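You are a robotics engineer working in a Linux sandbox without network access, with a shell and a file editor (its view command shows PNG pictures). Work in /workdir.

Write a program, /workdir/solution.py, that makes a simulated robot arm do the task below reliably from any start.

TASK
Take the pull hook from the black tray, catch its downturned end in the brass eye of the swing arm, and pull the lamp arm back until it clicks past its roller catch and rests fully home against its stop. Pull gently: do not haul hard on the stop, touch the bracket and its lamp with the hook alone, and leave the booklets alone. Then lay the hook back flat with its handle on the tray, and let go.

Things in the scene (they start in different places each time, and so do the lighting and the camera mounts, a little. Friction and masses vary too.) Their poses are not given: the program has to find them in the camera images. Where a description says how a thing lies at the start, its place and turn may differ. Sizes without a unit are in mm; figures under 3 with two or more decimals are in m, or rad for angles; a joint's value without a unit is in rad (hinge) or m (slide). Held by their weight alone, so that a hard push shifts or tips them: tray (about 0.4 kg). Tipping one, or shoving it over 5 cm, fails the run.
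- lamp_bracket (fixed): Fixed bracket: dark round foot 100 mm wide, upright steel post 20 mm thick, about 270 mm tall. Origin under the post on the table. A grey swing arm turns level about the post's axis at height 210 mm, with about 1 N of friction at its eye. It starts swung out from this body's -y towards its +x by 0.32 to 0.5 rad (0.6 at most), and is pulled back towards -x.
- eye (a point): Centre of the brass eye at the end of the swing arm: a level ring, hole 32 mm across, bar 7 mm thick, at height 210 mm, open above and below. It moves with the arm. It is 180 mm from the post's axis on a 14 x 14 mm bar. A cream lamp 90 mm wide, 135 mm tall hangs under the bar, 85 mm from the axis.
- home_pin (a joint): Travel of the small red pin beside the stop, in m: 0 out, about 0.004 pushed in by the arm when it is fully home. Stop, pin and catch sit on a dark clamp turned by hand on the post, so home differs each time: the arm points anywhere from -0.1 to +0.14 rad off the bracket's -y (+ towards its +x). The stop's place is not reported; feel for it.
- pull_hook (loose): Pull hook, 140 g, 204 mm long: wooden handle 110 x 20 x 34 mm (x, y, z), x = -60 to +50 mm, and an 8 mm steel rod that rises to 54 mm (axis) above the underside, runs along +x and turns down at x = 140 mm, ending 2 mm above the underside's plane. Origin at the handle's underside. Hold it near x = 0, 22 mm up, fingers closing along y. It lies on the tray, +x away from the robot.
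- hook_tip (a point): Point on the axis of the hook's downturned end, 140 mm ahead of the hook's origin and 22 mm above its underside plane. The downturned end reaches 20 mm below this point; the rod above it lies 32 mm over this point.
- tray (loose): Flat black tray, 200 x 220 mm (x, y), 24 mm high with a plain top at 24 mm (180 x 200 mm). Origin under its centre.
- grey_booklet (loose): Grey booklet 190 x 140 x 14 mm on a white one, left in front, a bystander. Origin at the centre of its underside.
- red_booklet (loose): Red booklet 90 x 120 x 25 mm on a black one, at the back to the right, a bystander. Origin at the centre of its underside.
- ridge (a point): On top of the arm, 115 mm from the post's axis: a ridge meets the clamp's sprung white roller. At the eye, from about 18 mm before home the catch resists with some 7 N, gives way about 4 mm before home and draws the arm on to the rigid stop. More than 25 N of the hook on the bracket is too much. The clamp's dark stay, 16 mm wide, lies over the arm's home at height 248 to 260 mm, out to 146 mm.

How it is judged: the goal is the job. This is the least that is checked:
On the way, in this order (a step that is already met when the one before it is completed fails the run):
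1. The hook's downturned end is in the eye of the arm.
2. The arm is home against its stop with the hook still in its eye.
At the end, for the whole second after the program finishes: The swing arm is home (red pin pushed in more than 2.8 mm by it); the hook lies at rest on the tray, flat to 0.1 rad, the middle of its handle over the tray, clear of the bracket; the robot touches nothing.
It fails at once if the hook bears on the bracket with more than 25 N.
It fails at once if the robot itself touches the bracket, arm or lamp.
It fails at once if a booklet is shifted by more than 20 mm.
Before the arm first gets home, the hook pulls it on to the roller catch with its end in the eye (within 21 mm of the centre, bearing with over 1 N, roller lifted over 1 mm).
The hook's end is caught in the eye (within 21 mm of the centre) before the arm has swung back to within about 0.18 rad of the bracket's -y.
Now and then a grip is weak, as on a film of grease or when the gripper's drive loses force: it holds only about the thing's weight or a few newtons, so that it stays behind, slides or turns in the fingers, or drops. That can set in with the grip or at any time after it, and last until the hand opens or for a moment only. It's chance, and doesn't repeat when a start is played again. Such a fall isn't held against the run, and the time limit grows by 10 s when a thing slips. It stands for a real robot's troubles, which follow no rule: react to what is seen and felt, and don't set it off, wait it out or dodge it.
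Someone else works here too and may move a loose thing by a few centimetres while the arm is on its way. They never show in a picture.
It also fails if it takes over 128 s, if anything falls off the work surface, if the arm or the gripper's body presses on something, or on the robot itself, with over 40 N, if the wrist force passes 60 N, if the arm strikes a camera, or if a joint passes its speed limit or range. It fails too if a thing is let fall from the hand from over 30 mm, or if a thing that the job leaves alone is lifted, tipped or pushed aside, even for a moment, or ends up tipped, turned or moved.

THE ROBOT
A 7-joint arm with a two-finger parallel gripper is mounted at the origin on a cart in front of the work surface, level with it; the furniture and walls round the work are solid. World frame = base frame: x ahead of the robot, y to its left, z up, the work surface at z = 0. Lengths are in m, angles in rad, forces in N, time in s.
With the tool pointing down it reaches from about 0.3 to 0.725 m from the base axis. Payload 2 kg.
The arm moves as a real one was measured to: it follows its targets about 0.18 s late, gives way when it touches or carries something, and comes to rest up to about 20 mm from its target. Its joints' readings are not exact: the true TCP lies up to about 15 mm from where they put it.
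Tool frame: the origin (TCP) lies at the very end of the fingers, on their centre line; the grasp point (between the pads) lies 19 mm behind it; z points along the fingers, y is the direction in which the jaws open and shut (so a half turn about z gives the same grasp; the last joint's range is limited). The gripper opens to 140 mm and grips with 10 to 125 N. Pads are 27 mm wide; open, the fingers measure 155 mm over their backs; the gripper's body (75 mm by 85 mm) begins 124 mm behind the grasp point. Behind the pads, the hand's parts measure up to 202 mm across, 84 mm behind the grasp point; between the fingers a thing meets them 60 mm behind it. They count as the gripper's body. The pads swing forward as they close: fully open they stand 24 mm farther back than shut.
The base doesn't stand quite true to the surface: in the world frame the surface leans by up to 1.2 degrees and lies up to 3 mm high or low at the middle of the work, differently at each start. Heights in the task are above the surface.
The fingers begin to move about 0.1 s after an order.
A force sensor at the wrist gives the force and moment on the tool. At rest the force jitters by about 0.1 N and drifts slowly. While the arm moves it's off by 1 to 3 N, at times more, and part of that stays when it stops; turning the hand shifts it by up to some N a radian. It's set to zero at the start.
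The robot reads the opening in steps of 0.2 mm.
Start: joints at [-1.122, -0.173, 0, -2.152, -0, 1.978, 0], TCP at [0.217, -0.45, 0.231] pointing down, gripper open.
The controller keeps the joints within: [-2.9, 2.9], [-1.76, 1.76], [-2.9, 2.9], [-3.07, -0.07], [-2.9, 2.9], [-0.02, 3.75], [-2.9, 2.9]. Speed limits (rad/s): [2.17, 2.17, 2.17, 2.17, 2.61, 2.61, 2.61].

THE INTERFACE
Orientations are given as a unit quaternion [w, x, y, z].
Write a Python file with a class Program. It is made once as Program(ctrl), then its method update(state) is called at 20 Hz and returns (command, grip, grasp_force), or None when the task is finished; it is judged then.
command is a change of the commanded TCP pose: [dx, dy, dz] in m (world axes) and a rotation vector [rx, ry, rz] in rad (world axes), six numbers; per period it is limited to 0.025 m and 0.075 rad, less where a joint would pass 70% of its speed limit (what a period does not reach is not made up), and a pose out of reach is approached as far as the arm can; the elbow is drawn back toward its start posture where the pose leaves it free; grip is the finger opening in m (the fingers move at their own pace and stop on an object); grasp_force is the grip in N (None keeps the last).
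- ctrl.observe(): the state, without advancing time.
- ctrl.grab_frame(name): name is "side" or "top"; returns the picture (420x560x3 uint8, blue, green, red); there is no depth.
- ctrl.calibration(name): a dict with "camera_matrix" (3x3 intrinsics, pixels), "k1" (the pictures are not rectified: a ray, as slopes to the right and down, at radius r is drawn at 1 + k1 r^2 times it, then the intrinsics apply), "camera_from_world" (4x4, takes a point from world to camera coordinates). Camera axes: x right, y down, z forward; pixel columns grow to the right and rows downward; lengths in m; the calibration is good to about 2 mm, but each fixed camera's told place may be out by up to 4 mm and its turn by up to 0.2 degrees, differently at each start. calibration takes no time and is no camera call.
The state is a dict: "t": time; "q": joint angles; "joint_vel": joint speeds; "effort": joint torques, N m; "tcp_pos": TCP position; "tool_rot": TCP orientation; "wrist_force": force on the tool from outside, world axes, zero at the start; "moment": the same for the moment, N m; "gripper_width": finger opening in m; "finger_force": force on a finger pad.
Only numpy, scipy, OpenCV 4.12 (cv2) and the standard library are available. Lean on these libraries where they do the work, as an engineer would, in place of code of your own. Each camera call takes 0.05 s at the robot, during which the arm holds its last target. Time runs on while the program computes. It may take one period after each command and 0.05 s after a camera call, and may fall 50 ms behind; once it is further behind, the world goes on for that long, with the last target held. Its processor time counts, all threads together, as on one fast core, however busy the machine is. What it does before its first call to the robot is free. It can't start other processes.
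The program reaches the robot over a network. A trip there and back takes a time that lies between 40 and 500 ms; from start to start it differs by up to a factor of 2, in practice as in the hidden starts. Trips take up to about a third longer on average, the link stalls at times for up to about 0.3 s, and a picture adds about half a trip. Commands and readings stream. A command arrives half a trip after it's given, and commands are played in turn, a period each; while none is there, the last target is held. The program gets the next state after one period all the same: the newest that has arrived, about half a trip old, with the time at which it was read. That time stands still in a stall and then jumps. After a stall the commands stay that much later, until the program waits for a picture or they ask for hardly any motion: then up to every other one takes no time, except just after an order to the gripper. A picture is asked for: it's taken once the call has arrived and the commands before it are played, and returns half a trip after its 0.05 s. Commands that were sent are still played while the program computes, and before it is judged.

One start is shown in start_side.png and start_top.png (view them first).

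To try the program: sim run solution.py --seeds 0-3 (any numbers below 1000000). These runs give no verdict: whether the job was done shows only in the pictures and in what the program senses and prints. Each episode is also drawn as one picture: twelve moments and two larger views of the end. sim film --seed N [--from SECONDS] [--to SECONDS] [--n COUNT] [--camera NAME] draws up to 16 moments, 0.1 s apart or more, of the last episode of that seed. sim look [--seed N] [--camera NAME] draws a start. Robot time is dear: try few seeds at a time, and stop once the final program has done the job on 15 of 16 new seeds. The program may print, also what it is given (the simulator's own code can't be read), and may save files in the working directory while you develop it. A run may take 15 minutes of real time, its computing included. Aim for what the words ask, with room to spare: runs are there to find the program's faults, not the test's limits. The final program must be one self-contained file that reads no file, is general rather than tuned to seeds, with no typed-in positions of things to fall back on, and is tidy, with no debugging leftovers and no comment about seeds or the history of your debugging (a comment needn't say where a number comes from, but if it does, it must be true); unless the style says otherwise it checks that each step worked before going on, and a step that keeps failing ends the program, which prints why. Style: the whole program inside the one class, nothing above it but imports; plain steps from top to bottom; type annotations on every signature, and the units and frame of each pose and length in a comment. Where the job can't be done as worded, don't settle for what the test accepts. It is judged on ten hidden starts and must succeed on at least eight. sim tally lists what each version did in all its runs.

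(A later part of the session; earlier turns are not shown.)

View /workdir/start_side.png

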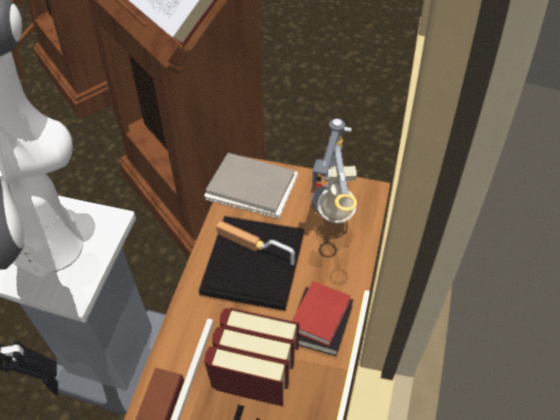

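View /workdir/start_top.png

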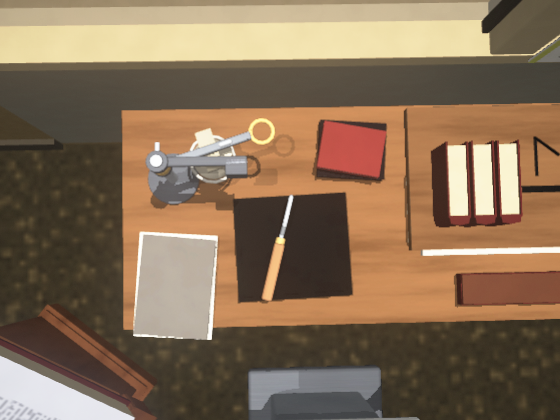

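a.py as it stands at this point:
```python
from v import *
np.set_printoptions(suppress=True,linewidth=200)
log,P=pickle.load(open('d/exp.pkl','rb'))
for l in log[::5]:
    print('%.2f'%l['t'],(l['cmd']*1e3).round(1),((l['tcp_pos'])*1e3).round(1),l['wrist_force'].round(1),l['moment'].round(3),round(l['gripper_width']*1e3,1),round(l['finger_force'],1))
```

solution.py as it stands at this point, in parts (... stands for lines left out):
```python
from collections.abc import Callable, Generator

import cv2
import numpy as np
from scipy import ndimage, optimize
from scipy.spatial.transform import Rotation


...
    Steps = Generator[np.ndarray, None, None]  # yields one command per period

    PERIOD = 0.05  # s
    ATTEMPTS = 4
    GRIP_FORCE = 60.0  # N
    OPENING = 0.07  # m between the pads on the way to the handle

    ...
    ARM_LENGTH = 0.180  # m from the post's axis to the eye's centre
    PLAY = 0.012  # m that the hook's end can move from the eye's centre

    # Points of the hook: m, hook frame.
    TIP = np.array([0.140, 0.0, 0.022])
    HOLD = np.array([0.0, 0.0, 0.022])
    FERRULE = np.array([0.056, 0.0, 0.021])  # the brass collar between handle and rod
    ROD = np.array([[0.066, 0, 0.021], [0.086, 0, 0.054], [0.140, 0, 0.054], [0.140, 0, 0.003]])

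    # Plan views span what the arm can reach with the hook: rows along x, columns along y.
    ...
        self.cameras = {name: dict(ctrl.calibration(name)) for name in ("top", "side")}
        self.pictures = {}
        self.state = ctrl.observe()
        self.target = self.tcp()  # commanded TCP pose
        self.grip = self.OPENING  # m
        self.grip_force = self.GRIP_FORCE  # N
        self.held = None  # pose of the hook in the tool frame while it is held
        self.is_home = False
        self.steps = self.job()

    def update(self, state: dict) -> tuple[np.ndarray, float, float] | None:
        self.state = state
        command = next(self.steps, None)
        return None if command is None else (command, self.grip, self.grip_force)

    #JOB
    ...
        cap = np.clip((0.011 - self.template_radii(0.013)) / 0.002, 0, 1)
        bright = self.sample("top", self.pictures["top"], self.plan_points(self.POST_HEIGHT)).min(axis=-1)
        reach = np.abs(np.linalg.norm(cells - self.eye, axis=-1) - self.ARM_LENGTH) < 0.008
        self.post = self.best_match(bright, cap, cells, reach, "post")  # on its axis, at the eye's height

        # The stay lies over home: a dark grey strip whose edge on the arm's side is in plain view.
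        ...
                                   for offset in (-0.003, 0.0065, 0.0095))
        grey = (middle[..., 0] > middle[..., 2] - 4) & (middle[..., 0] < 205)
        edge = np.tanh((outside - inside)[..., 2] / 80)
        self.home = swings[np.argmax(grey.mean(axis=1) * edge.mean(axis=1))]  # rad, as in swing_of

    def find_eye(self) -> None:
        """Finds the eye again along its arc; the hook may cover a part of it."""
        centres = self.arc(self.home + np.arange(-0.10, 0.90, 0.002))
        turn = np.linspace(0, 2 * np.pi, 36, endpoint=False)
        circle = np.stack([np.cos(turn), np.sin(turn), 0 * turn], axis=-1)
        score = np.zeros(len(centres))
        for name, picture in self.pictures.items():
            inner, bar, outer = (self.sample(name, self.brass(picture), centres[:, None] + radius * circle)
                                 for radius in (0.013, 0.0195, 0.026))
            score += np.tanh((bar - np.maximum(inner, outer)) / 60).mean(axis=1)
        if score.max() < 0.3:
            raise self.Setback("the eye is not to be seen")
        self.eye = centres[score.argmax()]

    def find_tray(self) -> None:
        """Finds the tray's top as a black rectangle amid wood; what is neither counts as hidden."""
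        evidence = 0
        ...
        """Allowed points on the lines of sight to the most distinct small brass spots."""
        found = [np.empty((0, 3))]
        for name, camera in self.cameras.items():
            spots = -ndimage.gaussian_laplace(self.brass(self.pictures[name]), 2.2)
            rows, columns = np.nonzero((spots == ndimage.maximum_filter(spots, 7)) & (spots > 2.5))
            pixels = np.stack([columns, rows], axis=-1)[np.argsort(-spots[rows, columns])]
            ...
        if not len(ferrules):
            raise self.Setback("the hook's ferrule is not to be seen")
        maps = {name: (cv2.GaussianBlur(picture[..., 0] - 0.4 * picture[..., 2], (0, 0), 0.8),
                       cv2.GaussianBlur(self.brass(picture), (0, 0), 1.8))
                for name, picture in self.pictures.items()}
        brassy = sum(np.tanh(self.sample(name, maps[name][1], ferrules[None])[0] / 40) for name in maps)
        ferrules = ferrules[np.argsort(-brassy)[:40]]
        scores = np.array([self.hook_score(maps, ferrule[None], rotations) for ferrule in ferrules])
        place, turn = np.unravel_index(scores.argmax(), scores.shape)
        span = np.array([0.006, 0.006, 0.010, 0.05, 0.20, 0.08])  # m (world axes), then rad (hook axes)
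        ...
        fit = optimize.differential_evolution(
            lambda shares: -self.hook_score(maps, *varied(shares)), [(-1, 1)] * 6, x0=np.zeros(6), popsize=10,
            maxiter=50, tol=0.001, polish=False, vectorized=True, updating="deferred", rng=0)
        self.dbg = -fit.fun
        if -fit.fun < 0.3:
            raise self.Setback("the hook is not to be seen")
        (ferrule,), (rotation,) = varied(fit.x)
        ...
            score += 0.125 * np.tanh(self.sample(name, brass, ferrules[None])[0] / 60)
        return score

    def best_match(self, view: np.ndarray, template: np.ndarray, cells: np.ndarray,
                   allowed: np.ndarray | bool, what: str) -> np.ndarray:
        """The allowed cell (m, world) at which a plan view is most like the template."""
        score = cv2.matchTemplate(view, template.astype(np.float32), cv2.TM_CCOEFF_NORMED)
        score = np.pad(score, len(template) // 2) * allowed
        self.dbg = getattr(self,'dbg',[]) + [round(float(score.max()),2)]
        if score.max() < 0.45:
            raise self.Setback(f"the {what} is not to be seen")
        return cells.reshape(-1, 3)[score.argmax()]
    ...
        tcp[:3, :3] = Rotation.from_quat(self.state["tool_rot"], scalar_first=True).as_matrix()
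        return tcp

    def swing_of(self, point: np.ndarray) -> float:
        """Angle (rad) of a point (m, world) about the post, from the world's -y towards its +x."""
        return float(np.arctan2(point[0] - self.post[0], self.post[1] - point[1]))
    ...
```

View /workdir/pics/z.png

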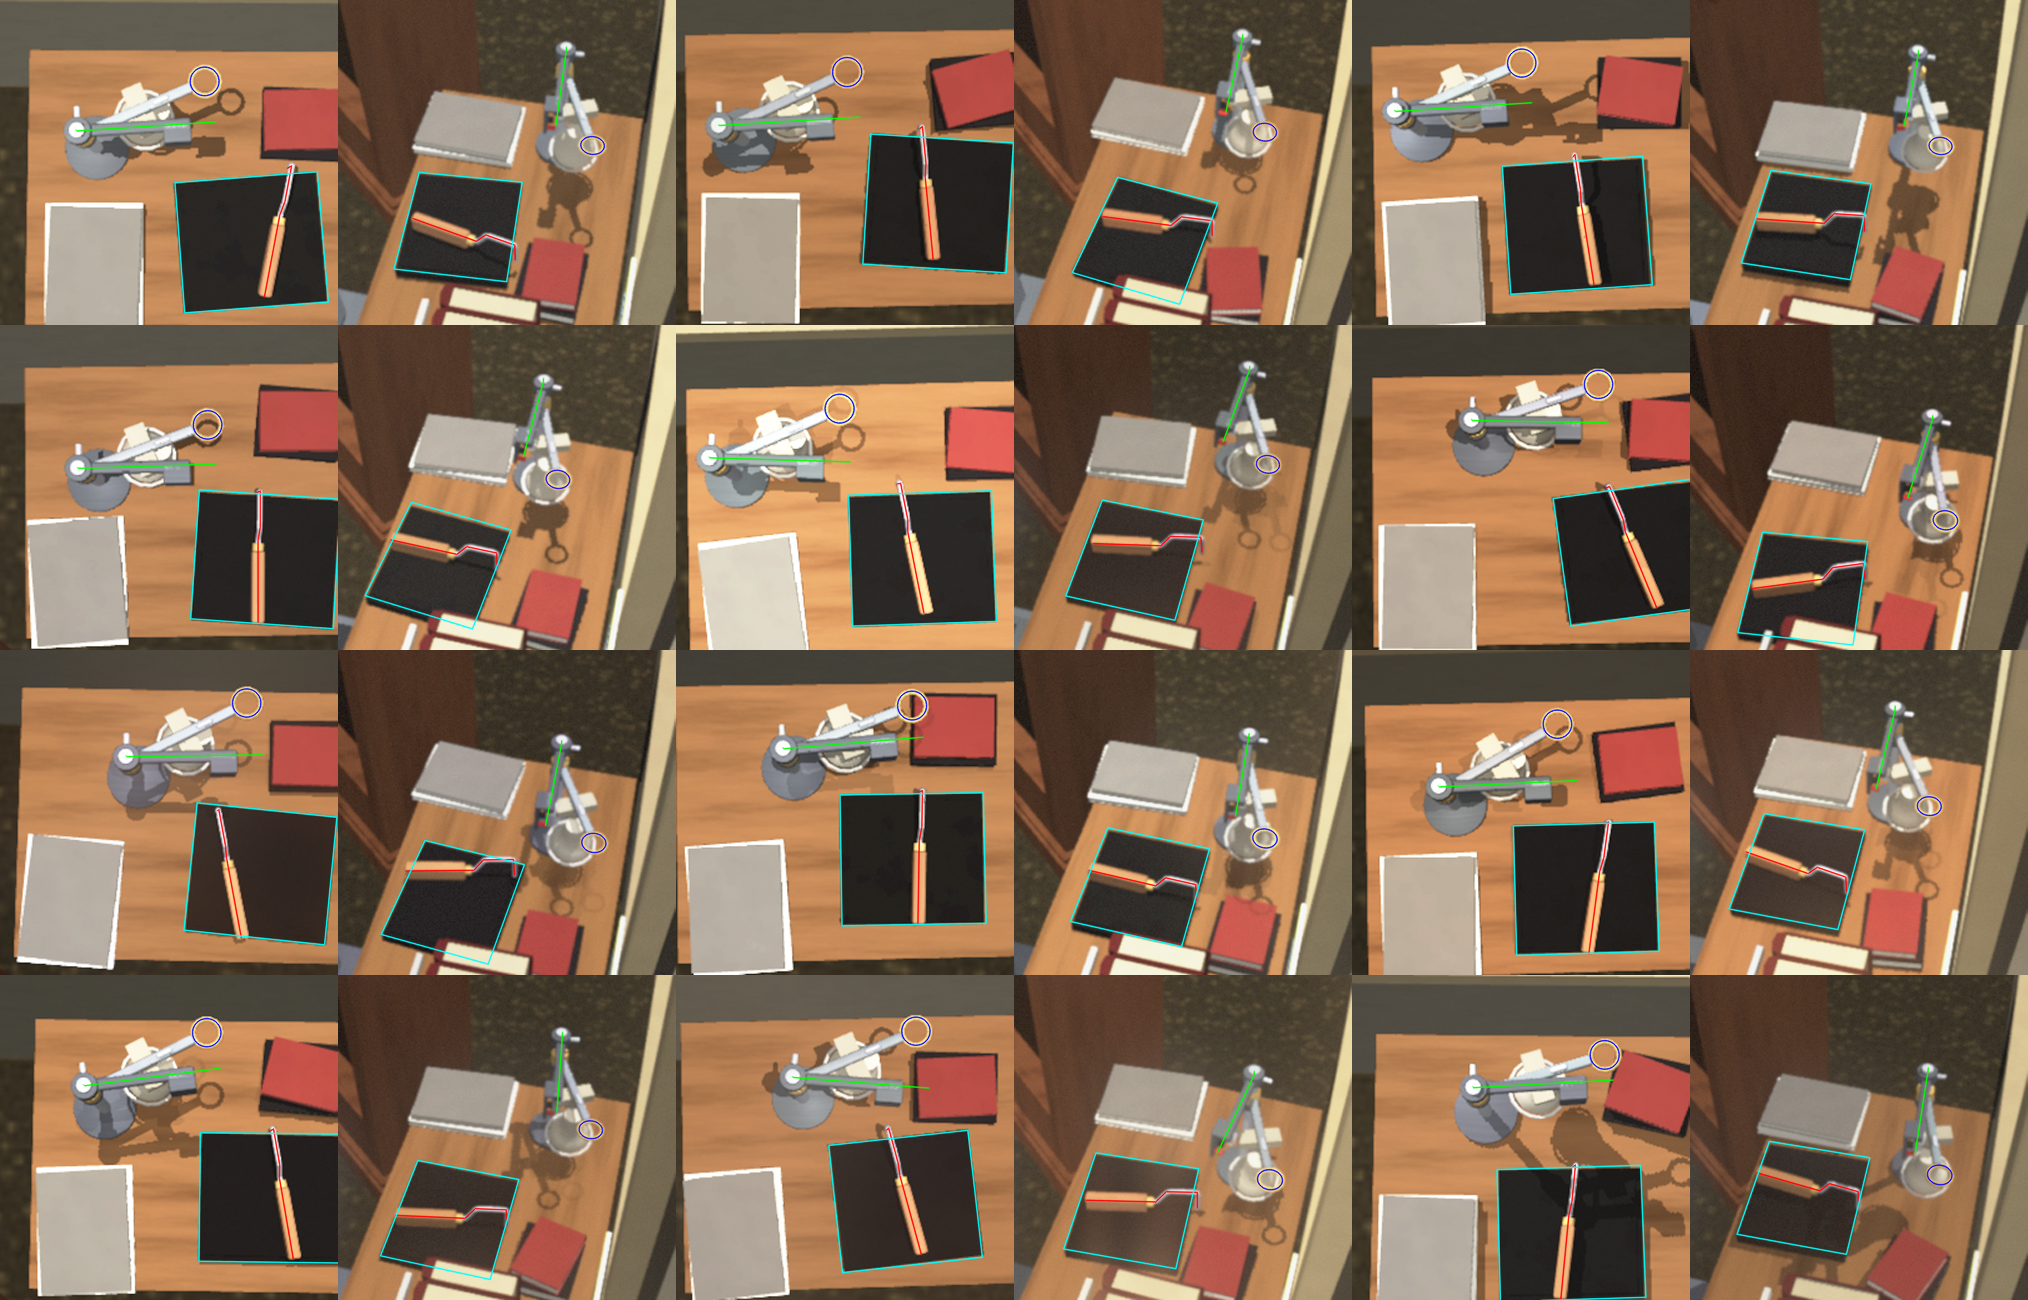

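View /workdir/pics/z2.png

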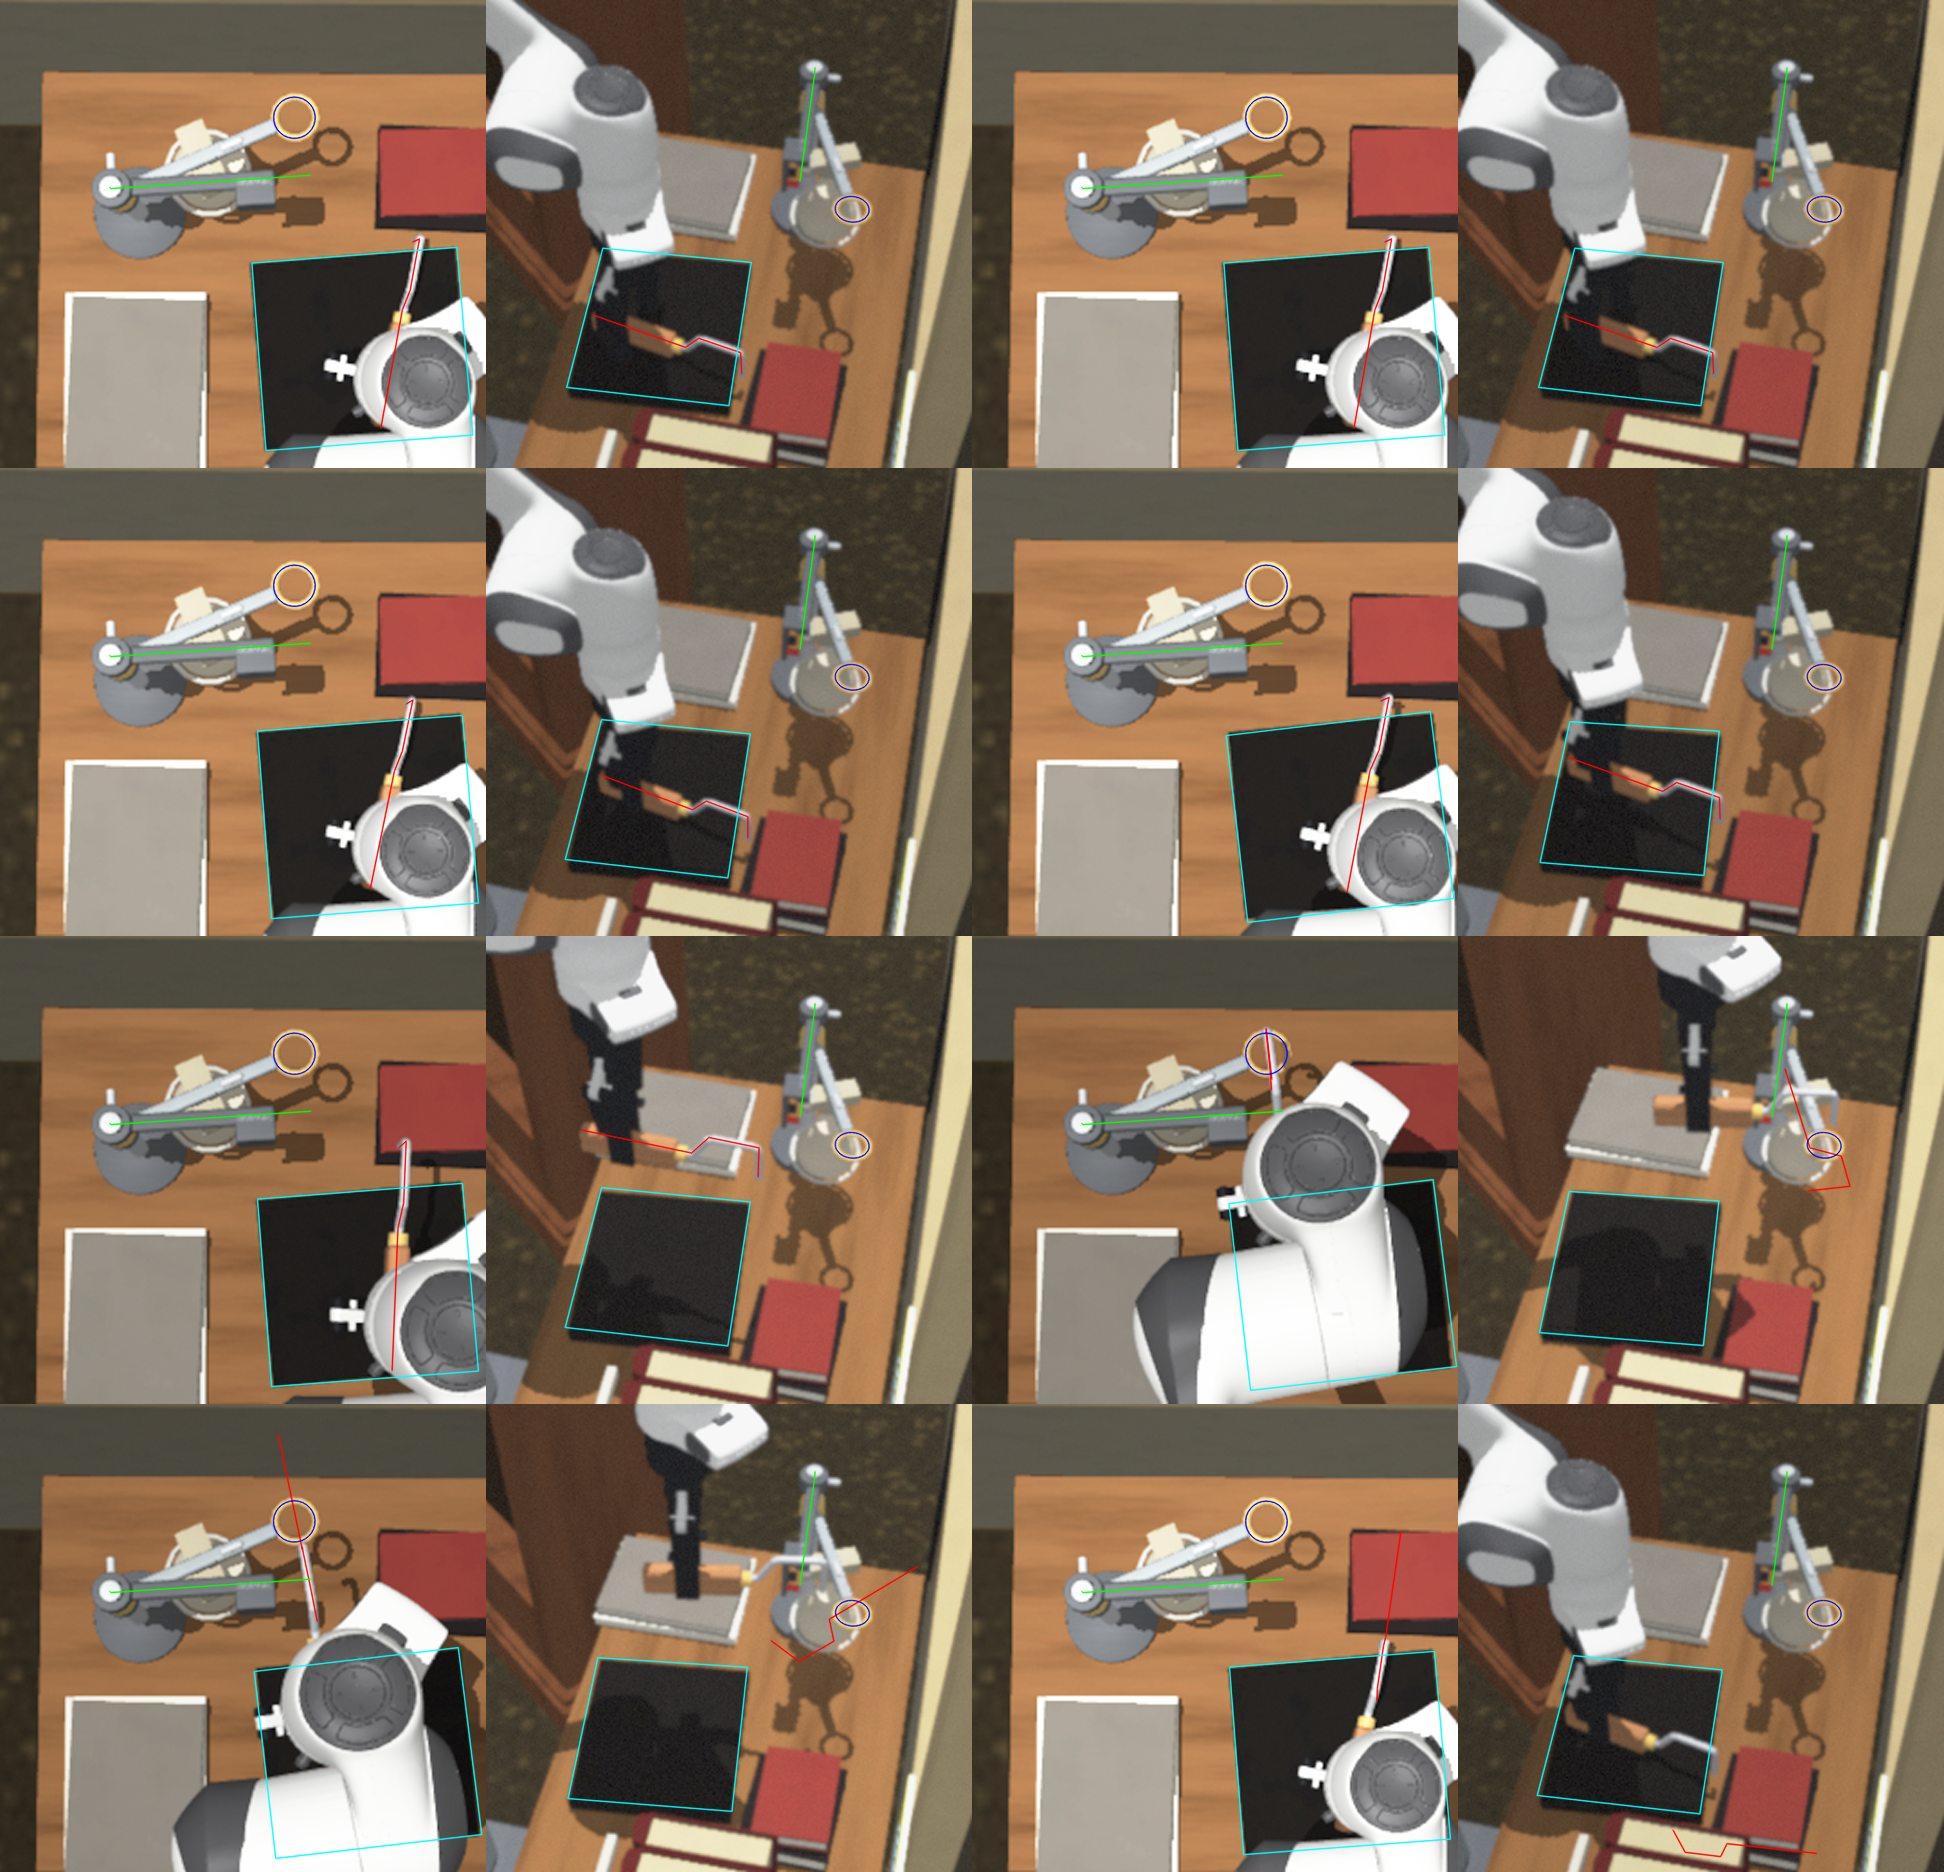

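```bash
cd /workdir; cat > job.txt <<'E'
    # ------------------------------------------------------------------ the job

    def job(self) -> Steps:
        """Does the job; after a setback it puts the hook down and goes on from there."""
        for _ in range(self.ATTEMPTS):
            try:
                if self.home is None:
                    self.look()
                    self.find_bracket()
                if self.held is not None:
                    yield from self.leave_eye()
                    yield from self.lay_down()
                if not (self.is_home and self.is_put_away()):
                    yield from self.pick_up()
                    if not self.is_home:
                        yield from self.catch_eye()
                        yield from self.pull_home()
                        yield from self.leave_eye()
                    yield from self.lay_down()
                self.check_result()
                print("Done: the arm is home and the hook lies on the tray.")
                return
            except self.Setback as setback:
                reason = str(setback)
                print(f"Setback at {self.state['t']:.1f} s: {reason}.")
                yield from self.rest()
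                self.look()
        print(f"Giving up after {self.ATTEMPTS} attempts: {reason}.")

    def pick_up(self) -> Steps:
        """Grips the handle just above what it lies on, and lifts the hook a little."""
        self.grip, self.grip_force = self.OPENING, self.GRIP_FORCE
        hook = self.find_lying_hook()
        for _ in range(self.ATTEMPTS):
            if hook[2, 2] < 0.9:
                raise self.Setback("the hook lies on its side")
            grasp = self.pose(hook[:3, 3], self.angles(hook)[0], roll=np.pi)  # TCP at the underside
            hover = self.pose([0, 0, 0.065]) @ grasp
            if np.linalg.norm(hover[:2, 3] - self.tcp()[:2, 3]) > 0.15:
                yield from self.move([self.pose([-0.05, -0.03, 0.20]) @ grasp, hover], 0.35)
            yield from self.settle(hover, 0.007)
            self.look()
            before, hook = hook, self.find_lying_hook()
            if self.shift(before, hook) > 0.010:
                continue
            yield from self.touch_down(self.pose([0, 0, -0.03]) @ grasp, 0.025)
            floor = self.tcp()[2, 3]  # m, TCP height at which the open fingers touch
            self.look()
            before, hook = hook, self.find_lying_hook()
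            if self.shift(before, hook) < 0.010 and floor < grasp[2, 3] + 0.022:
                break
            yield from self.move([hover], 0.1)
        else:
            raise self.Setback("the fingers do not get round the handle")

        grasp[2, 3] = floor + 0.009  # the pads swing about 5 mm forward as they close
        yield from self.settle(grasp, np.array([0.006, 0.006, 0.002]))
        yield from self.work_fingers(0.0)
        if not self.feels_handle():
            yield from self.let_go()
            raise self.Setback("the fingers missed the handle")
        self.look()
        hook = self.find_lying_hook()
        self.held = np.linalg.inv(self.tcp()) @ self.pose(hook[:3, 3], self.angles(hook)[0])
        yield from self.move([self.pose([0, 0, 0.03]) @ grasp], 0.1)
        self.check_grip()

    def catch_eye(self) -> Steps:
        """Brings the hook's end over the eye by sight, and lowers it in."""
        yaw = (self.swing_of(self.eye) + self.home) / 2  # along the pull
        above = self.eye + [0, 0, 0.042]
        start = self.clear_of_bracket(self.tip())
        yield from self.move([self.tool_for(start + [0, 0, 0.03], self.angles(self.tcp())[0]),
                              self.tool_for([*start[:2], above[2] + 0.01], yaw),
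                              self.tool_for(self.arc(self.home) + [0, -0.02, 0.06], yaw),
                              self.tool_for(above, yaw)], 0.2)
        for _ in range(self.ATTEMPTS):
            self.check_grip()
            if np.linalg.norm((self.tip() - self.eye)[:2]) < 0.005:
                break
            yield from self.settle(self.tool_for(self.eye + [0, 0, 0.038], yaw), np.array([0.003, 0.003, 0.006]))
        else:
            raise self.Setback("the hook's end does not come to rest over the eye")

        self.unloaded = self.force()
        self.is_at_eye = True
        yield from self.creep(self.tool_for(self.eye + [0, 0, -0.002], yaw), self.DOWN, 0.025,
                              lambda: (self.force() - self.unloaded)[2] > 2.5)
        self.check_grip()
        offset = self.tip() - self.eye
        if np.linalg.norm(offset[:2]) > self.PLAY + 0.002 or offset[2] > 0.008:
            raise self.Setback("the hook's end did not go into the eye")

    def pull_home(self) -> Steps:
        """Pulls along the eye's arc, slowly over the catch, until the stop is felt and seen."""
        yaw = self.angles(self.tcp() @ self.held)[0]
        peak = 0.0  # N
        for _ in range(round(25 / self.PERIOD)):
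            swing = self.swing_of(self.tip())
            back = -np.array([np.cos(swing), np.sin(swing), 0])
            to_go = (swing - self.home) * self.ARM_LENGTH + self.PLAY  # m of the eye's travel
            load = self.force() - self.unloaded
            pull = -load @ back
            peak = max(peak, pull)
            if np.linalg.norm(load) > 12 or to_go < -0.008 or not self.feels_handle():
                break
            speed = 0.025 if to_go > 0.035 else 0.008
            yield self.advance(self.tool_for(self.arc(swing) + [0, 0, -0.002], yaw), back, speed)
        yield from self.rest()
        self.check_grip()
        if not self.is_home:
            raise self.Setback("the arm stopped short of home")

    def leave_eye(self) -> Steps:
        """Takes the load off the eye, lifts the hook's end out and draws it back from the bracket."""
        if not self.is_at_eye:
            return
        self.locate_held()
        goal = self.pose([*(self.eye - self.tip())[:2], 0]) @ self.tcp()
        yield from self.settle(goal, 0.005)
        rise = self.eye[2] + 0.05 - self.tip()[2]
        yield from self.creep(self.pose([0, 0, rise]) @ goal, -self.DOWN, 0.04,
                              lambda: np.linalg.norm(self.force() - self.unloaded) > 6)
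        self.look()
        self.locate_held()
        if self.tip()[2] < self.eye[2] + 0.03:
            raise self.Setback("the hook's end did not come out of the eye")
        self.is_at_eye = False

    def lay_down(self) -> Steps:
        """Lays the hook across the tray, its end turned away from the bracket, and lets go."""
        self.locate_held()
        self.find_tray()
        place = self.tray @ self.pose([0, 0, 0], -0.55) @ self.pose([-0.03, 0, 0])  # of the hook
        tip, yaw = self.apply(place, self.TIP), self.angles(place)[0]
        away = self.pose(self.clear_of_bracket(self.tip()) - self.tip()) @ self.tcp()
        yield from self.move([away, self.tool_for(self.clear_of_bracket(tip) + [0, 0, 0.06], yaw),
                              self.tool_for(tip + [0, 0, 0.025], yaw)], 0.2)
        self.look()
        self.locate_held()
        yield from self.touch_down(self.tool_for(tip + [0, 0, -0.03], yaw), 0.015)
        yield from self.let_go()

    def let_go(self) -> Steps:
        """Opens the fingers, lifts the hand clear of the handle and looks."""
        yield from self.work_fingers(self.OPENING)
        self.held = None
        yield from self.move([self.pose([0, 0, 0.075]) @ self.tcp()], 0.12)
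        self.look()

    # ------------------------------------------------------------------ checks

    def check_grip(self) -> None:
        """Looks whether the hook still sits in the fingers as it did."""
        before = self.held
        self.look()
        self.locate_held()
        if self.shift(before, self.held) > 0.010:
            raise self.Setback("the hook slipped in the fingers")

    def locate_held(self) -> None:
        """Takes the places of the eye and of the held hook from the last pictures."""
        self.find_eye()
        if not self.feels_handle():
            self.held, self.is_at_eye = None, False
            raise self.Setback("the hook is gone from the fingers")
        expected, seen = self.tcp() @ self.held, self.find_held_hook()
        if abs(self.angles(np.linalg.inv(expected) @ seen)[1]) < 0.1:
            # It has not turned in the fingers, so the hand tells its attitude better than the pictures.
            seen = self.pose(self.apply(seen, self.ROD[2]) - self.apply(expected, self.ROD[2])) @ expected
        self.held = np.linalg.inv(self.tcp()) @ seen

    def check_result(self) -> None:
        """Checks in the last pictures that the job is done."""
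        self.find_eye()
        if not self.is_home:
            raise self.Setback("the arm is not home")
        if not self.is_put_away():
            raise self.Setback("the hook does not lie flat on the tray")

    def is_put_away(self) -> bool:
        """Whether the last pictures show the hook flat, with its handle well on the tray."""
        self.find_tray()
        hook = np.linalg.inv(self.tray) @ self.find_lying_hook()  # frame of the tray's top
        return bool(hook[2, 2] > np.cos(0.15) and np.all(np.abs(hook[:3, 3]) < [0.075, 0.085, 0.015]))

    def feels_handle(self) -> bool:
        """Whether the closed fingers stand about a handle's width apart."""
        return 0.014 < self.state["gripper_width"] < 0.025

    # ------------------------------------------------------------------ moving

    def move(self, path: list[np.ndarray], speed: float) -> Steps:
        """Takes the TCP through poses in one smooth stroke, at up to a speed (m/s), and lets it rest."""
        start = self.tcp()
        poses = np.array([start, *path])
        turns = Rotation.from_matrix(poses[:, :3, :3])
        times = np.maximum(np.linalg.norm(np.diff(poses[:, :3, 3], axis=0), axis=1) / speed,
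                           (turns[1:] * turns[:-1].inv()).magnitude() / self.TURN_SPEED)
        times = np.append(0, np.cumsum(times + 0.001))
        phases = np.linspace(0, np.pi, 4 + round(np.pi / 2 * times[-1] / self.PERIOD))
        moments = times[-1] * (1 - np.cos(phases)) / 2
        places = interpolate.make_interp_spline(times, poses[:, :3, 3], k=1)(moments)
        turns = Slerp(times, turns)(moments)
        yield from np.hstack([np.diff(places, axis=0), (turns[1:] * turns[:-1].inv()).as_rotvec()])
        yield from self.rest()

    def settle(self, goal: np.ndarray, tolerance: np.ndarray | float) -> Steps:
        """Nudges the TCP towards a pose until it rests within a tolerance (m, per world axis)."""
        for _ in range(6):
            if np.all(np.abs(goal[:3, 3] - self.tcp()[:3, 3]) < tolerance):
                return
            yield from self.move([goal], 0.1)

    def advance(self, line: np.ndarray, direction: np.ndarray, speed: float) -> np.ndarray:
        """Command for one period along a world direction at a speed (m/s), steering on to the line
        through a TCP pose."""
        tcp = self.tcp()
        error = line[:3, 3] - tcp[:3, 3]
        aside = error - (error @ direction) * direction
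        turn = Rotation.from_matrix(line[:3, :3] @ tcp[:3, :3].T).as_rotvec()
        return np.append(speed * direction + self.STEERING * aside, self.STEERING * turn) * self.PERIOD

    def creep(self, goal: np.ndarray, direction: np.ndarray, speed: float, stop: Callable[[], bool]) -> Steps:
        """Advances the TCP to a pose, along a world direction at a speed (m/s), unless told to stop."""
        distance = (goal[:3, 3] - self.tcp()[:3, 3]) @ direction
        for _ in range(round((distance + 0.03) / speed / self.PERIOD)):
            if stop() or (goal[:3, 3] - self.tcp()[:3, 3]) @ direction < speed * self.LAG:
                break
            yield self.advance(goal, direction, speed)
        yield from self.rest()

    def touch_down(self, lowest: np.ndarray, speed: float) -> Steps:
        """Lowers the TCP towards a pose at a speed (m/s) until it meets something, then eases off."""
        free = self.force()[2]
        for _ in range(round((self.tcp()[2, 3] - lowest[2, 3] + 0.03) / speed / self.PERIOD)):
            if self.force()[2] - free > 2.5:
                break
            yield self.advance(lowest, self.DOWN, speed)
        else:
            raise self.Setback("nothing was felt under the hand")
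        for _ in range(3):
            yield np.array([0, 0, speed * self.LAG / 3, 0, 0, 0])
        yield from self.rest()

    def work_fingers(self, opening: float) -> Steps:
        """Brings the fingers slowly to an opening (m)."""
        for self.grip in np.linspace(self.state["gripper_width"], opening, 18):
            yield np.zeros(6)
        yield from self.rest()

    def rest(self) -> Steps:
        """Waits until the commands sent have been played and the arm stands still."""
        until = self.state["t"] + self.LAG + 0.1
        while self.state["t"] < until or (self.state["t"] < until + 1 and np.abs(self.state["joint_vel"]).max() > 0.015):
            yield np.zeros(6)

    def force(self) -> np.ndarray:
        """Force on the tool (N, world axes), averaged over the last few periods."""
        return np.mean(self.forces, axis=0)
E
cat > ed.py <<'E'
s=open('solution.py').read()
def R(a,b):
    global s
    assert s.count(a)==1,(s.count(a),a); s=s.replace(a,b)
R("    #JOB\n",open('job.txt').read())
R("from collections.abc","from collections import deque\nfrom collections.abc")
R("import ndimage,","import interpolate, ndimage,");R("import Rotation","import Rotation, Slerp")
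R("    ATTEMPTS = 4\n","""    LAG = 0.45  # s from a command to its effect in the readings, roughly
    STEERING = 0.8  # 1/s, gain that keeps a slow move on its line
    TURN_SPEED = 0.9  # rad/s
    DOWN = np.array([0.0, 0.0, -1.0])
    ATTEMPTS = 4
""")
R("        self.target = self.tcp()  # commanded TCP pose\n","        self.forces = deque(maxlen=3)  # N, world axes\n")
R("        self.is_home = False\n","""        self.tray = None  # pose of the middle of the tray's top
        self.eye = None  # m, centre of the eye
        self.post = None  # m, the post's axis at the eye's height
        self.home = None  # rad, the arm's swing at home, as in swing_of
        self.is_home = False
        self.is_at_eye = False  # whether the hook's end may be in the eye
""")
R("        self.state = state\n","        self.state = state\n        self.forces.append(state[\"wrist_force\"])\n")
R("  # on its axis, at the eye's height","");R("]  # rad, as in swing_of","]")
R("        self.eye = centres[score.argmax()]\n","        self.eye = centres[score.argmax()]\n        self.is_home = (self.swing_of(self.eye) - self.home) * self.ARM_LENGTH < 0.004\n")
R("0.056, 0.0, 0.021","0.056, 0.0, 0.020");R("0.066, 0, 0.021","0.066, 0, 0.020")
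R("""        brassy = sum(np.tanh(self.sample(name, maps[name][1], ferrules[None])[0] / 40) for name in maps)
        ferrules = ferrules[np.argsort(-brassy)[:40]]
""","""        brassy = sum(np.tanh(self.sample(name, maps[name][1], ferrules[None])[0] / 40) for name in maps)
        ferrules = ferrules[np.argsort(-brassy)[:60]]
""")
R("cv2.GaussianBlur(self.brass(picture), (0, 0), 1.8))","cv2.GaussianBlur(self.loose_brass(name), (0, 0), 1.8))")
R("gaussian_laplace(self.brass(self.pictures[name])","gaussian_laplace(self.loose_brass(name)")
R("    def best_match(","""    def loose_brass(self, name: str) -> np.ndarray:
        \"\"\"How yellow each pixel of a camera's picture is, with the eye blanked out.\"\"\"
        outline = self.project(name, self.eye + 0.028 * self.CIRCLE).round().astype(np.int32)
        return cv2.fillConvexPoly(self.brass(self.pictures[name]), outline, 0)

    def best_match(""")
R("""        turn = np.linspace(0, 2 * np.pi, 36, endpoint=False)
        circle = np.stack([np.cos(turn), np.sin(turn), 0 * turn], axis=-1)
""","");R("radius * circle","radius * self.CIRCLE")
R("    # Points of the hook:","    CIRCLE = Rotation.from_rotvec(np.outer(np.arange(36) * np.pi / 18, [0, 0, 1])).apply([1, 0, 0])\n\n    # Points of the hook:")
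R("        self.dbg = -fit.fun\n","");R("        self.dbg = getattr(self,'dbg',[]) + [round(float(score.max()),2)]\n","")
R("    def swing_of(",'''    def tip(self) -> np.ndarray:
        """The held hook's tip (m, world)."""
        return self.apply(self.tcp() @ self.held, self.TIP)

    def tool_for(self, tip: np.ndarray | list, yaw: float) -> np.ndarray:
        """TCP pose that holds the hook level at a yaw (rad) with its tip at a point (m, world)."""
        return self.pose(tip, yaw) @ self.pose(-self.TIP) @ np.linalg.inv(self.held)

    def shift(self, before: np.ndarray, after: np.ndarray) -> float:
        """How far (m) the hook's handle or bend has moved between two of its poses."""
        points = np.array([self.HOLD, self.ROD[2]])
        return float(np.linalg.norm(self.apply(after, points) - self.apply(before, points), axis=1).max())

    def clear_of_bracket(self, tip: np.ndarray) -> np.ndarray:
        """A tip's place (m, world), drawn back to where it can rise and sink in front of the bracket."""
        return np.array([min(tip[0], self.arc(self.home)[0] - 0.075), tip[1], tip[2]])

    def swing_of(''')
open('solution.py','w').write(s)
E
python3 ed.py; sed -i 's/p.dbg/0/g' off.py; python3 off.py | tail -23
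cat > dbg.txt <<'E'

import pickle,os,sys
np.set_printoptions(suppress=True,linewidth=200,precision=4)
_P=Program
_de=optimize.differential_evolution
class Program(_P):
    def __init__(s,c):
        s.log=[];s.looks=[];s.tag='';s.fn='/workdir/d/r%d.pkl'%os.getpid();print('FILE',s.fn);super().__init__(c)
    def update(s,st):
        r=super().update(st)
        g=s.steps;n=[]
        while hasattr(g,'gi_yieldfrom'): n.append(g.__name__);g=g.gi_yieldfrom
        tag=n[1] if len(n)>1 else ''
        if tag!=s.tag: print('== %.1f'%st['t'],tag);s.tag=tag
        s.log.append(dict(st,tag='/'.join(n[1:]),cmd=r,tip=None if s.held is None else s.tip(),post=s.post,home=s.home,f0=getattr(s,'unloaded',None)))
        if r is None or (st['t']>120 and len(s.log)%60==0): pickle.dump(s.log,open(s.fn+'.log','wb'))
        return r
    def look(s):
        super().look()
        d={n:(s.pictures[n].astype(np.uint8),s.ctrl.calibration(n)) for n in s.pictures};d.update(st=s.state,held=s.held,tag=s.tag)
        pickle.dump(d,open(s.fn,'ab'))
    def hook_score(s,*a):
        r=super().hook_score(*a);s.sc=r.max();return r
    def fit_hook(s,*a):
        h=super().fit_hook(*a)
        x='' if s.held is None else 'dtip %s dpitch %.3f tip-eye %s'%(((s.apply(h,s.TIP)-s.tip())*1e3).round(1),s.angles(np.linalg.inv(s.tcp()@s.held)@h)[1],((s.apply(h,s.TIP)-s.eye)*1e3).round(1))
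        print('  %.1f sc %.2f'%(s.state['t'],s.sc),(h[:3,3]*1e3).round(),s.angles(h).round(2),'tcp',(s.state['tcp_pos']*1e3).round(),'F',s.state['wrist_force'].round(1),'w %.1f ff %.0f togo %.1f'%(s.state['gripper_width']*1e3,s.state['finger_force'],(s.swing_of(s.eye)-s.home)*180),x)
        pickle.dump(dict(fit=h),open(s.fn,'ab'))
        return h
E
cat > go.sh <<'E'
cat solution.py dbg.txt > dev.py; sim run dev.py --seeds $1 > o.txt
python3 - <<'P'
import re,os
for l in open('o.txt'):
    m=re.match(r'seed (\d+):',l)
    if m: s=m[1]
    if 'FILE' in l:
        f=l.split()[1]
        for e in ('','.log'):
            if os.path.exists(f+e): os.rename(f+e,f'd/run{s}.pkl'+e)
P
cat o.txt >> all.txt
E
sh go.sh 0-1; cat o.txt
```

```text
0 0 [0.688 0.137] [0.615 0.302] 0.1804 0.417 0.069 [0.469 0.064] [0.4449 0.035  0.0239] [-0.1886  0.0258  0.0368] 0 [0.42 0.3  0.17]
1 0 [0.674 0.162] [0.602 0.326] 0.1791 0.414 0.042 [0.493 0.028] [0.4681 0.0445 0.0258] [0.0691 0.0044 0.0095] 0 [0.33 0.22 0.13]
2 0 [0.699 0.166] [0.631 0.332] 0.1794 0.389 0.033 [0.475 0.094] [0.4424 0.0801 0.0191] [ 0.1186 -0.0053  0.0467] 0 [0.3  0.23 0.15]
3 0 [0.641 0.12 ] [0.579 0.29 ] 0.1810 0.350 0.018 [0.457 0.031] [0.4196 0.0457 0.0212] [-0.0244 -0.0014  0.0182] 0 [0.33 0.24 0.13]
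4 0 [0.694 0.169] [0.628 0.336] 0.1796 0.376 -0.060 [0.487 0.052] [0.4636 0.0639 0.0207] [ 0.1633 -0.0382  0.0331] 0 [0.27 0.2  0.13]
5 0 [0.708 0.059] [0.654 0.229] 0.1784 0.308 -0.038 [0.478 0.004] [ 0.4482 -0.0089  0.0174] [ 0.3703 -0.0363  0.0292] 0 [0.26 0.2  0.13]
6 0 [0.714 0.061] [0.631 0.22 ] 0.1794 0.481 0.035 [0.478 0.025] [0.4376 0.0671 0.0225] [ 0.2054 -0.0321  0.0303] 0 [0.29 0.35 0.22]
7 0 [0.697 0.057] [0.635 0.226] 0.1800 0.352 0.068 [0.493 0.049] [0.4551 0.0423 0.0192] [-0.029  -0.024   0.0483] 0 [0.44 0.41 0.21]
8 0 [0.692 0.113] [0.605 0.271] 0.1804 0.503 0.019 [0.466 0.07 ] [0.4257 0.0612 0.0272] [-0.1653  0.0357  0.0374] 0 [0.41 0.38 0.23]
9 0 [0.714 0.14 ] [0.633 0.3  ] 0.1793 0.469 0.139 [0.49  0.037] [0.4553 0.014  0.025 ] [ 0.1785 -0.0153  0.0248] 0 [0.41 0.39 0.22]
10 0 [0.709 0.051] [0.644 0.218] 0.1792 0.371 -0.107 [0.472 0.064] [0.4479 0.0578 0.0252] [ 0.2251 -0.0019  0.0058] 0 [0.29 0.32 0.18]
11 0 [0.691 0.066] [0.637 0.238] 0.1803 0.304 0.066 [0.451 0.103] [0.4123 0.1145 0.0205] [-0.0965  0.0023  0.0495] 0 [0.22 0.29 0.22]
0 [0.6875 0.1372 0.21  ] [0.469 0.064] [0.4448 0.035  0.0242] [-0.1847  0.03    0.0485] [ 0.0462 -0.199   0.2573] [ 0.0005 -0.0453 -3.0972] 0
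1 [0.6875 0.1372 0.21  ] [0.469 0.064] [0.4449 0.035  0.0243] [-0.1827  0.0258  0.05  ] [0.0076 0.0028 0.0851] [ 0.0161 -0.0182 -3.0973] 0
2 [0.6875 0.1372 0.21  ] [0.469 0.064] [0.4452 0.0351 0.0239] [-0.1852  0.0234  0.049 ] [0.0036 0.0038 0.0316] [ 0.0181 -0.0102 -3.0989] 0
3 [0.6875 0.1372 0.21  ] [0.469 0.064] [0.4452 0.0349 0.0238] [-0.1836  0.022   0.0494] [0.0024 0.0036 0.0027] [ 0.0163 -0.012  -3.0982] 0
4 [0.6875 0.1372 0.21  ] [0.469 0.064] [0.4457 0.0352 0.023 ] [-0.1886  0.016   0.0447] [0.0027 0.0033 0.0038] [ 0.0219 -0.0065 -3.1028] 0
5 [0.6875 0.1372 0.21  ] [0.469 0.058] [0.4519 0.0449 0.0252] [-0.2006  0.0294  0.0475] [ 0.0036 -0.005   0.0062] [ 0.0329 -0.0303 -3.1022] 0
6 [0.6875 0.1372 0.21  ] [0.469 0.058] [0.4518 0.0435 0.0654] [-0.1839  0.0237  0.0713] [ 0.0033 -0.0048  0.0067] [ 0.0145 -0.0327 -3.0798] 0
7 [0.6875 0.1372 0.21  ] [0.469 0.058] [0.4563 0.049  0.2467] [-0.054   0.0443  0.0312] [ 0.0064 -0.0083  0.0043] [ 0.0373 -0.0531 -3.1162] 0
8 [0.6875 0.1372 0.21  ] [0.469 0.055] [0.5562 0.1184 0.2432] [ 0.15   -0.0196  0.0385] [ 0.0086 -0.0088  0.01  ] [ 0.0338  0.0038 -3.1092] 0
9 [0.6878 0.1374 0.21  ] [0.469 0.058] [0.5144 0.1108 0.2411] [ 0.1634 -0.0247  0.0626] [ 0.0097 -0.0098  0.0132] [ 0.0298  0.0272 -3.0836] 0
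10 [0.6875 0.1372 0.21  ] [0.469 0.058] [0.4453 0.0443 0.0291] [-0.1967  0.0314  0.0535] [ 0.0037 -0.0056  0.0081] [ 0.0297 -0.0148 -3.087 ] 0
seed 0: ran (61.28 s, 2.21 s of it while the program computed)
  peaks (forces smoothed over 0.04 s; joint_speed as a share of its limit): {'wrist_N': 16.44, 'joint_speed': 0.29}
  printed:
    FILE /workdir/d/r1258.pkl
      0.8 sc 0.86 [445.  35.  24.] [-0.19  0.03  0.04] tcp [ 217. -450.  228.] F [-0.   0.1  0.1] w 140.1 ff 0 togo 62.6 
    == 0.0 pick_up
      6.6 sc 0.83 [445.  35.  24.] [-0.19  0.02  0.04] tcp [439.  35.  89.] F [-2.8 -0.8 -0.2] w 70.0 ff 0 togo 62.6 
      12.4 sc 0.83 [447.  35.  25.] [-0.19  0.03  0.05] tcp [446.  35.  27.] F [-4.8 -1.   5.2] w 70.0 ff 2 togo 62.6 
      16.8 sc 0.83 [447.  40.  25.] [-0.2   0.04  0.05] tcp [449.  35.  36.] F [-2.7 -0.9 -1.5] w 17.7 ff 59 togo 62.6 
      19.0 sc 0.83 [443.  40.  51.] [-0.21  0.03  0.04] tcp [443.  34.  63.] F [-2.8 -0.8 -1.8] w 17.7 ff 59 togo 62.3 dtip [ 1.4 -1.4 -3.4] dpitch 0.013 tip-eye [-107.5 -127.2 -141.2]
    == 18.1 catch_eye
      24.0 sc 0.53 [549. 108. 234.] [0.23 0.02 0.03] tcp [548.  95. 246.] F [-3.7 -1.8 -1.6] w 17.7 ff 59 togo 62.3 dtip [3.9 6.6 0.1] dpitch 0.017 tip-eye [-1.1  1.3 42. ]
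      27.7 sc 0.55 [550. 108. 183.] [ 0.19 -0.02 -0.01] tcp [547.  96. 199.] F [-3.4 -2.  -1.6] w 17.7 ff 59 togo 62.3 dtip [-0.1 -1.7  1.9] dpitch -0.020 tip-eye [-0.3 -2.8 -2.5]
    == 26.8 pull_home
      38.9 sc 0.68 [477.  93. 189.] [0.23 0.04 0.05] tcp [475.  84. 198.] F [12.3 -0.9 -4.5] w 17.7 ff 59 togo -0.7 dtip [-0.2  0.6 -1.7] dpitch 0.043 tip-eye [-12.6   1.3  -4.8]
      38.9 sc 0.68 [477.  93. 189.] [0.23 0.04 0.05] tcp [475.  84. 198.] F [12.3 -0.9 -4.5] w 17.7 ff 59 togo -0.7 dtip [-1.7  1.2  0.1] dpitch 0.043 tip-eye [-12.6   1.3  -4.8]
    == 37.9 leave_eye
      47.5 sc 0.71 [491.  94. 247.] [0.24 0.02 0.04] tcp [490.  85. 258.] F [-3.5 -1.8 -1.5] w 17.7 ff 59 togo -0.4 dtip [-2.9  2.7  0.3] dpitch 0.021 tip-eye [ 0.9  4.6 56.5]
      47.5 sc 0.71 [491.  94. 247.] [0.24 0.02 0.04] tcp [490.  85. 258.] F [-3.5 -1.8 -1.5] w 17.7 ff 59 togo -0.4 dtip [-1.   1.1  0. ] dpitch 0.021 tip-eye [ 0.9  4.6 56.5]
    == 46.6 lay_down
      51.9 sc 0.83 [418.  78.  60.] [-0.44  0.1   0.04] tcp [422.  73.  68.] F [-2.1  0.  -1.4] w 17.7 ff 59 togo -0.4 dtip [-8.3  0.6 -5.2] dpitch 0.083 tip-eye [ -81.  -106.1 -142. ]
      59.6 sc 0.82 [443.  81.  28.] [-0.48  0.06  0.05] tcp [456.  77. 107.] F [-2.  -0.  -0.2] w 70.0 ff 0 togo -0.4 
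    Done: the arm is home and the hook lies on the tray.
    == 58.7 
seed 1: ran (60.76 s, 3.05 s of it while the program computed)
  peaks (forces smoothed over 0.04 s; joint_speed as a share of its limit): {'wrist_N': 14.12, 'joint_speed': 0.29}
  printed:
    FILE /workdir/d/r1257.pkl
      0.6 sc 0.81 [468.  44.  26.] [0.07 0.   0.01] tcp [ 217. -450.  228.] F [ 0.  -0.1  0. ] w 140.1 ff 0 togo 67.0 
    == 0.0 pick_up
      6.3 sc 0.74 [468.  44.  25.] [ 0.07 -0.   -0.01] tcp [462.  44.  90.] F [ 0.6  2.3 -0.1] w 70.0 ff 0 togo 67.0 
      11.9 sc 0.75 [468.  42.  25.] [0.08 0.   0.  ] tcp [469.  44.  27.] F [-0.8  2.6  4.6] w 70.0 ff 2 togo 67.0 
      15.8 sc 0.75 [468.  54.  23.] [ 0.04 -0.02  0.01] tcp [473.  44.  36.] F [ 0.6  2.3 -1.4] w 17.7 ff 59 togo 67.0 
      17.8 sc 0.75 [461.  52.  55.] [0.04 0.04 0.  ] tcp [466.  42.  64.] F [ 0.8  2.3 -1.6] w 17.7 ff 60 togo 67.0 dtip [0.7 0.  0.8] dpitch 0.023 tip-eye [ -73.1 -103.2 -138.4]
    == 17.1 catch_eye
      22.6 sc 0.54 [532. 131. 235.] [0.26 0.05 0.03] tcp [536. 119. 244.] F [ 0.8  2.3 -1.3] w 17.7 ff 60 togo 67.0 dtip [ 1.9  4.4 -0.7] dpitch 0.030 tip-eye [-6.3  5.5 40.4]
      24.1 sc 0.54 [535. 131. 236.] [ 0.21  0.06 -0.02] tcp [540. 119. 242.] F [ 0.8  2.6 -1.5] w 17.7 ff 60 togo 67.0 dtip [-0.4 -1.9 -0.2] dpitch 0.048 tip-eye [-1.2  0.4 39.5]
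      27.3 sc 0.57 [535. 132. 189.] [0.22 0.01 0.02] tcp [539. 119. 199.] F [ 0.6  2.5 -1.5] w 17.7 ff 60 togo 67.0 dtip [-2.6 -0.3  1.8] dpitch 0.010 tip-eye [-2.9  1.4 -0.4]
    == 26.6 pull_home
      38.7 sc 0.62 [460. 114. 186.] [ 0.24 -0.03  0.05] tcp [462. 103. 198.] F [14.1  3.9 -4.1] w 17.7 ff 59 togo -1.1 dtip [0.6 0.2 2.8] dpitch -0.026 tip-eye [-12.6  -0.4   2.6]
      38.7 sc 0.62 [460. 114. 186.] [ 0.24 -0.03  0.05] tcp [462. 103. 198.] F [14.1  3.9 -4.1] w 17.7 ff 59 togo -1.1 dtip [0.4 1.7 0. ] dpitch -0.026 tip-eye [-12.6  -0.4   2.6]
    == 38.0 leave_eye
      45.3 sc 0.60 [476. 117. 240.] [0.25 0.03 0.04] tcp [480. 107. 246.] F [ 0.5  2.5 -1.5] w 17.7 ff 60 togo -0.7 dtip [-0.4  3.  -2.9] dpitch 0.036 tip-eye [ 3.4  4.6 47.3]
      45.3 sc 0.60 [476. 117. 240.] [0.25 0.03 0.04] tcp [480. 107. 246.] F [ 0.5  2.5 -1.5] w 17.7 ff 60 togo -0.7 dtip [-1.4  0.9  0. ] dpitch 0.036 tip-eye [ 3.4  4.6 47.3]
    == 44.5 lay_down
      49.8 sc 0.74 [441.  45.  64.] [-0.62  0.11  0.  ] tcp [447.  36.  66.] F [ 1.   0.7 -1.2] w 17.7 ff 60 togo -0.7 dtip [-12.7  -2.5  -1.8] dpitch 0.083 tip-eye [ -52.3 -183.3 -138.6]
      57.2 sc 0.40 [ 764. -156.   39.] [1.54 0.19 0.04] tcp [485.  40. 105.] F [0.8 1.  0.2] w 70.0 ff 0 togo -0.7 
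    Setback at 57.2 s: the hook does not lie flat on the tray.
    == 56.5 rest
      58.5 sc 0.70 [468.  48.  36.] [-0.63  0.09  0.01] tcp [485.  40. 105.] F [0.7 1.  0. ] w 70.0 ff 0 togo -0.7 
      58.5 sc 0.70 [468.  48.  36.] [-0.63  0.09  0.01] tcp [485.  40. 105.] F [0.7 1.  0. ] w 70.0 ff 0 togo -0.7 
    Done: the arm is home and the hook lies on the tray.
    == 57.7 
seed 0 drawn, picture: /workdir/pics/film_15_0.png
seed 1 drawn, picture: /workdir/pics/film_15_1.png
2 run
```

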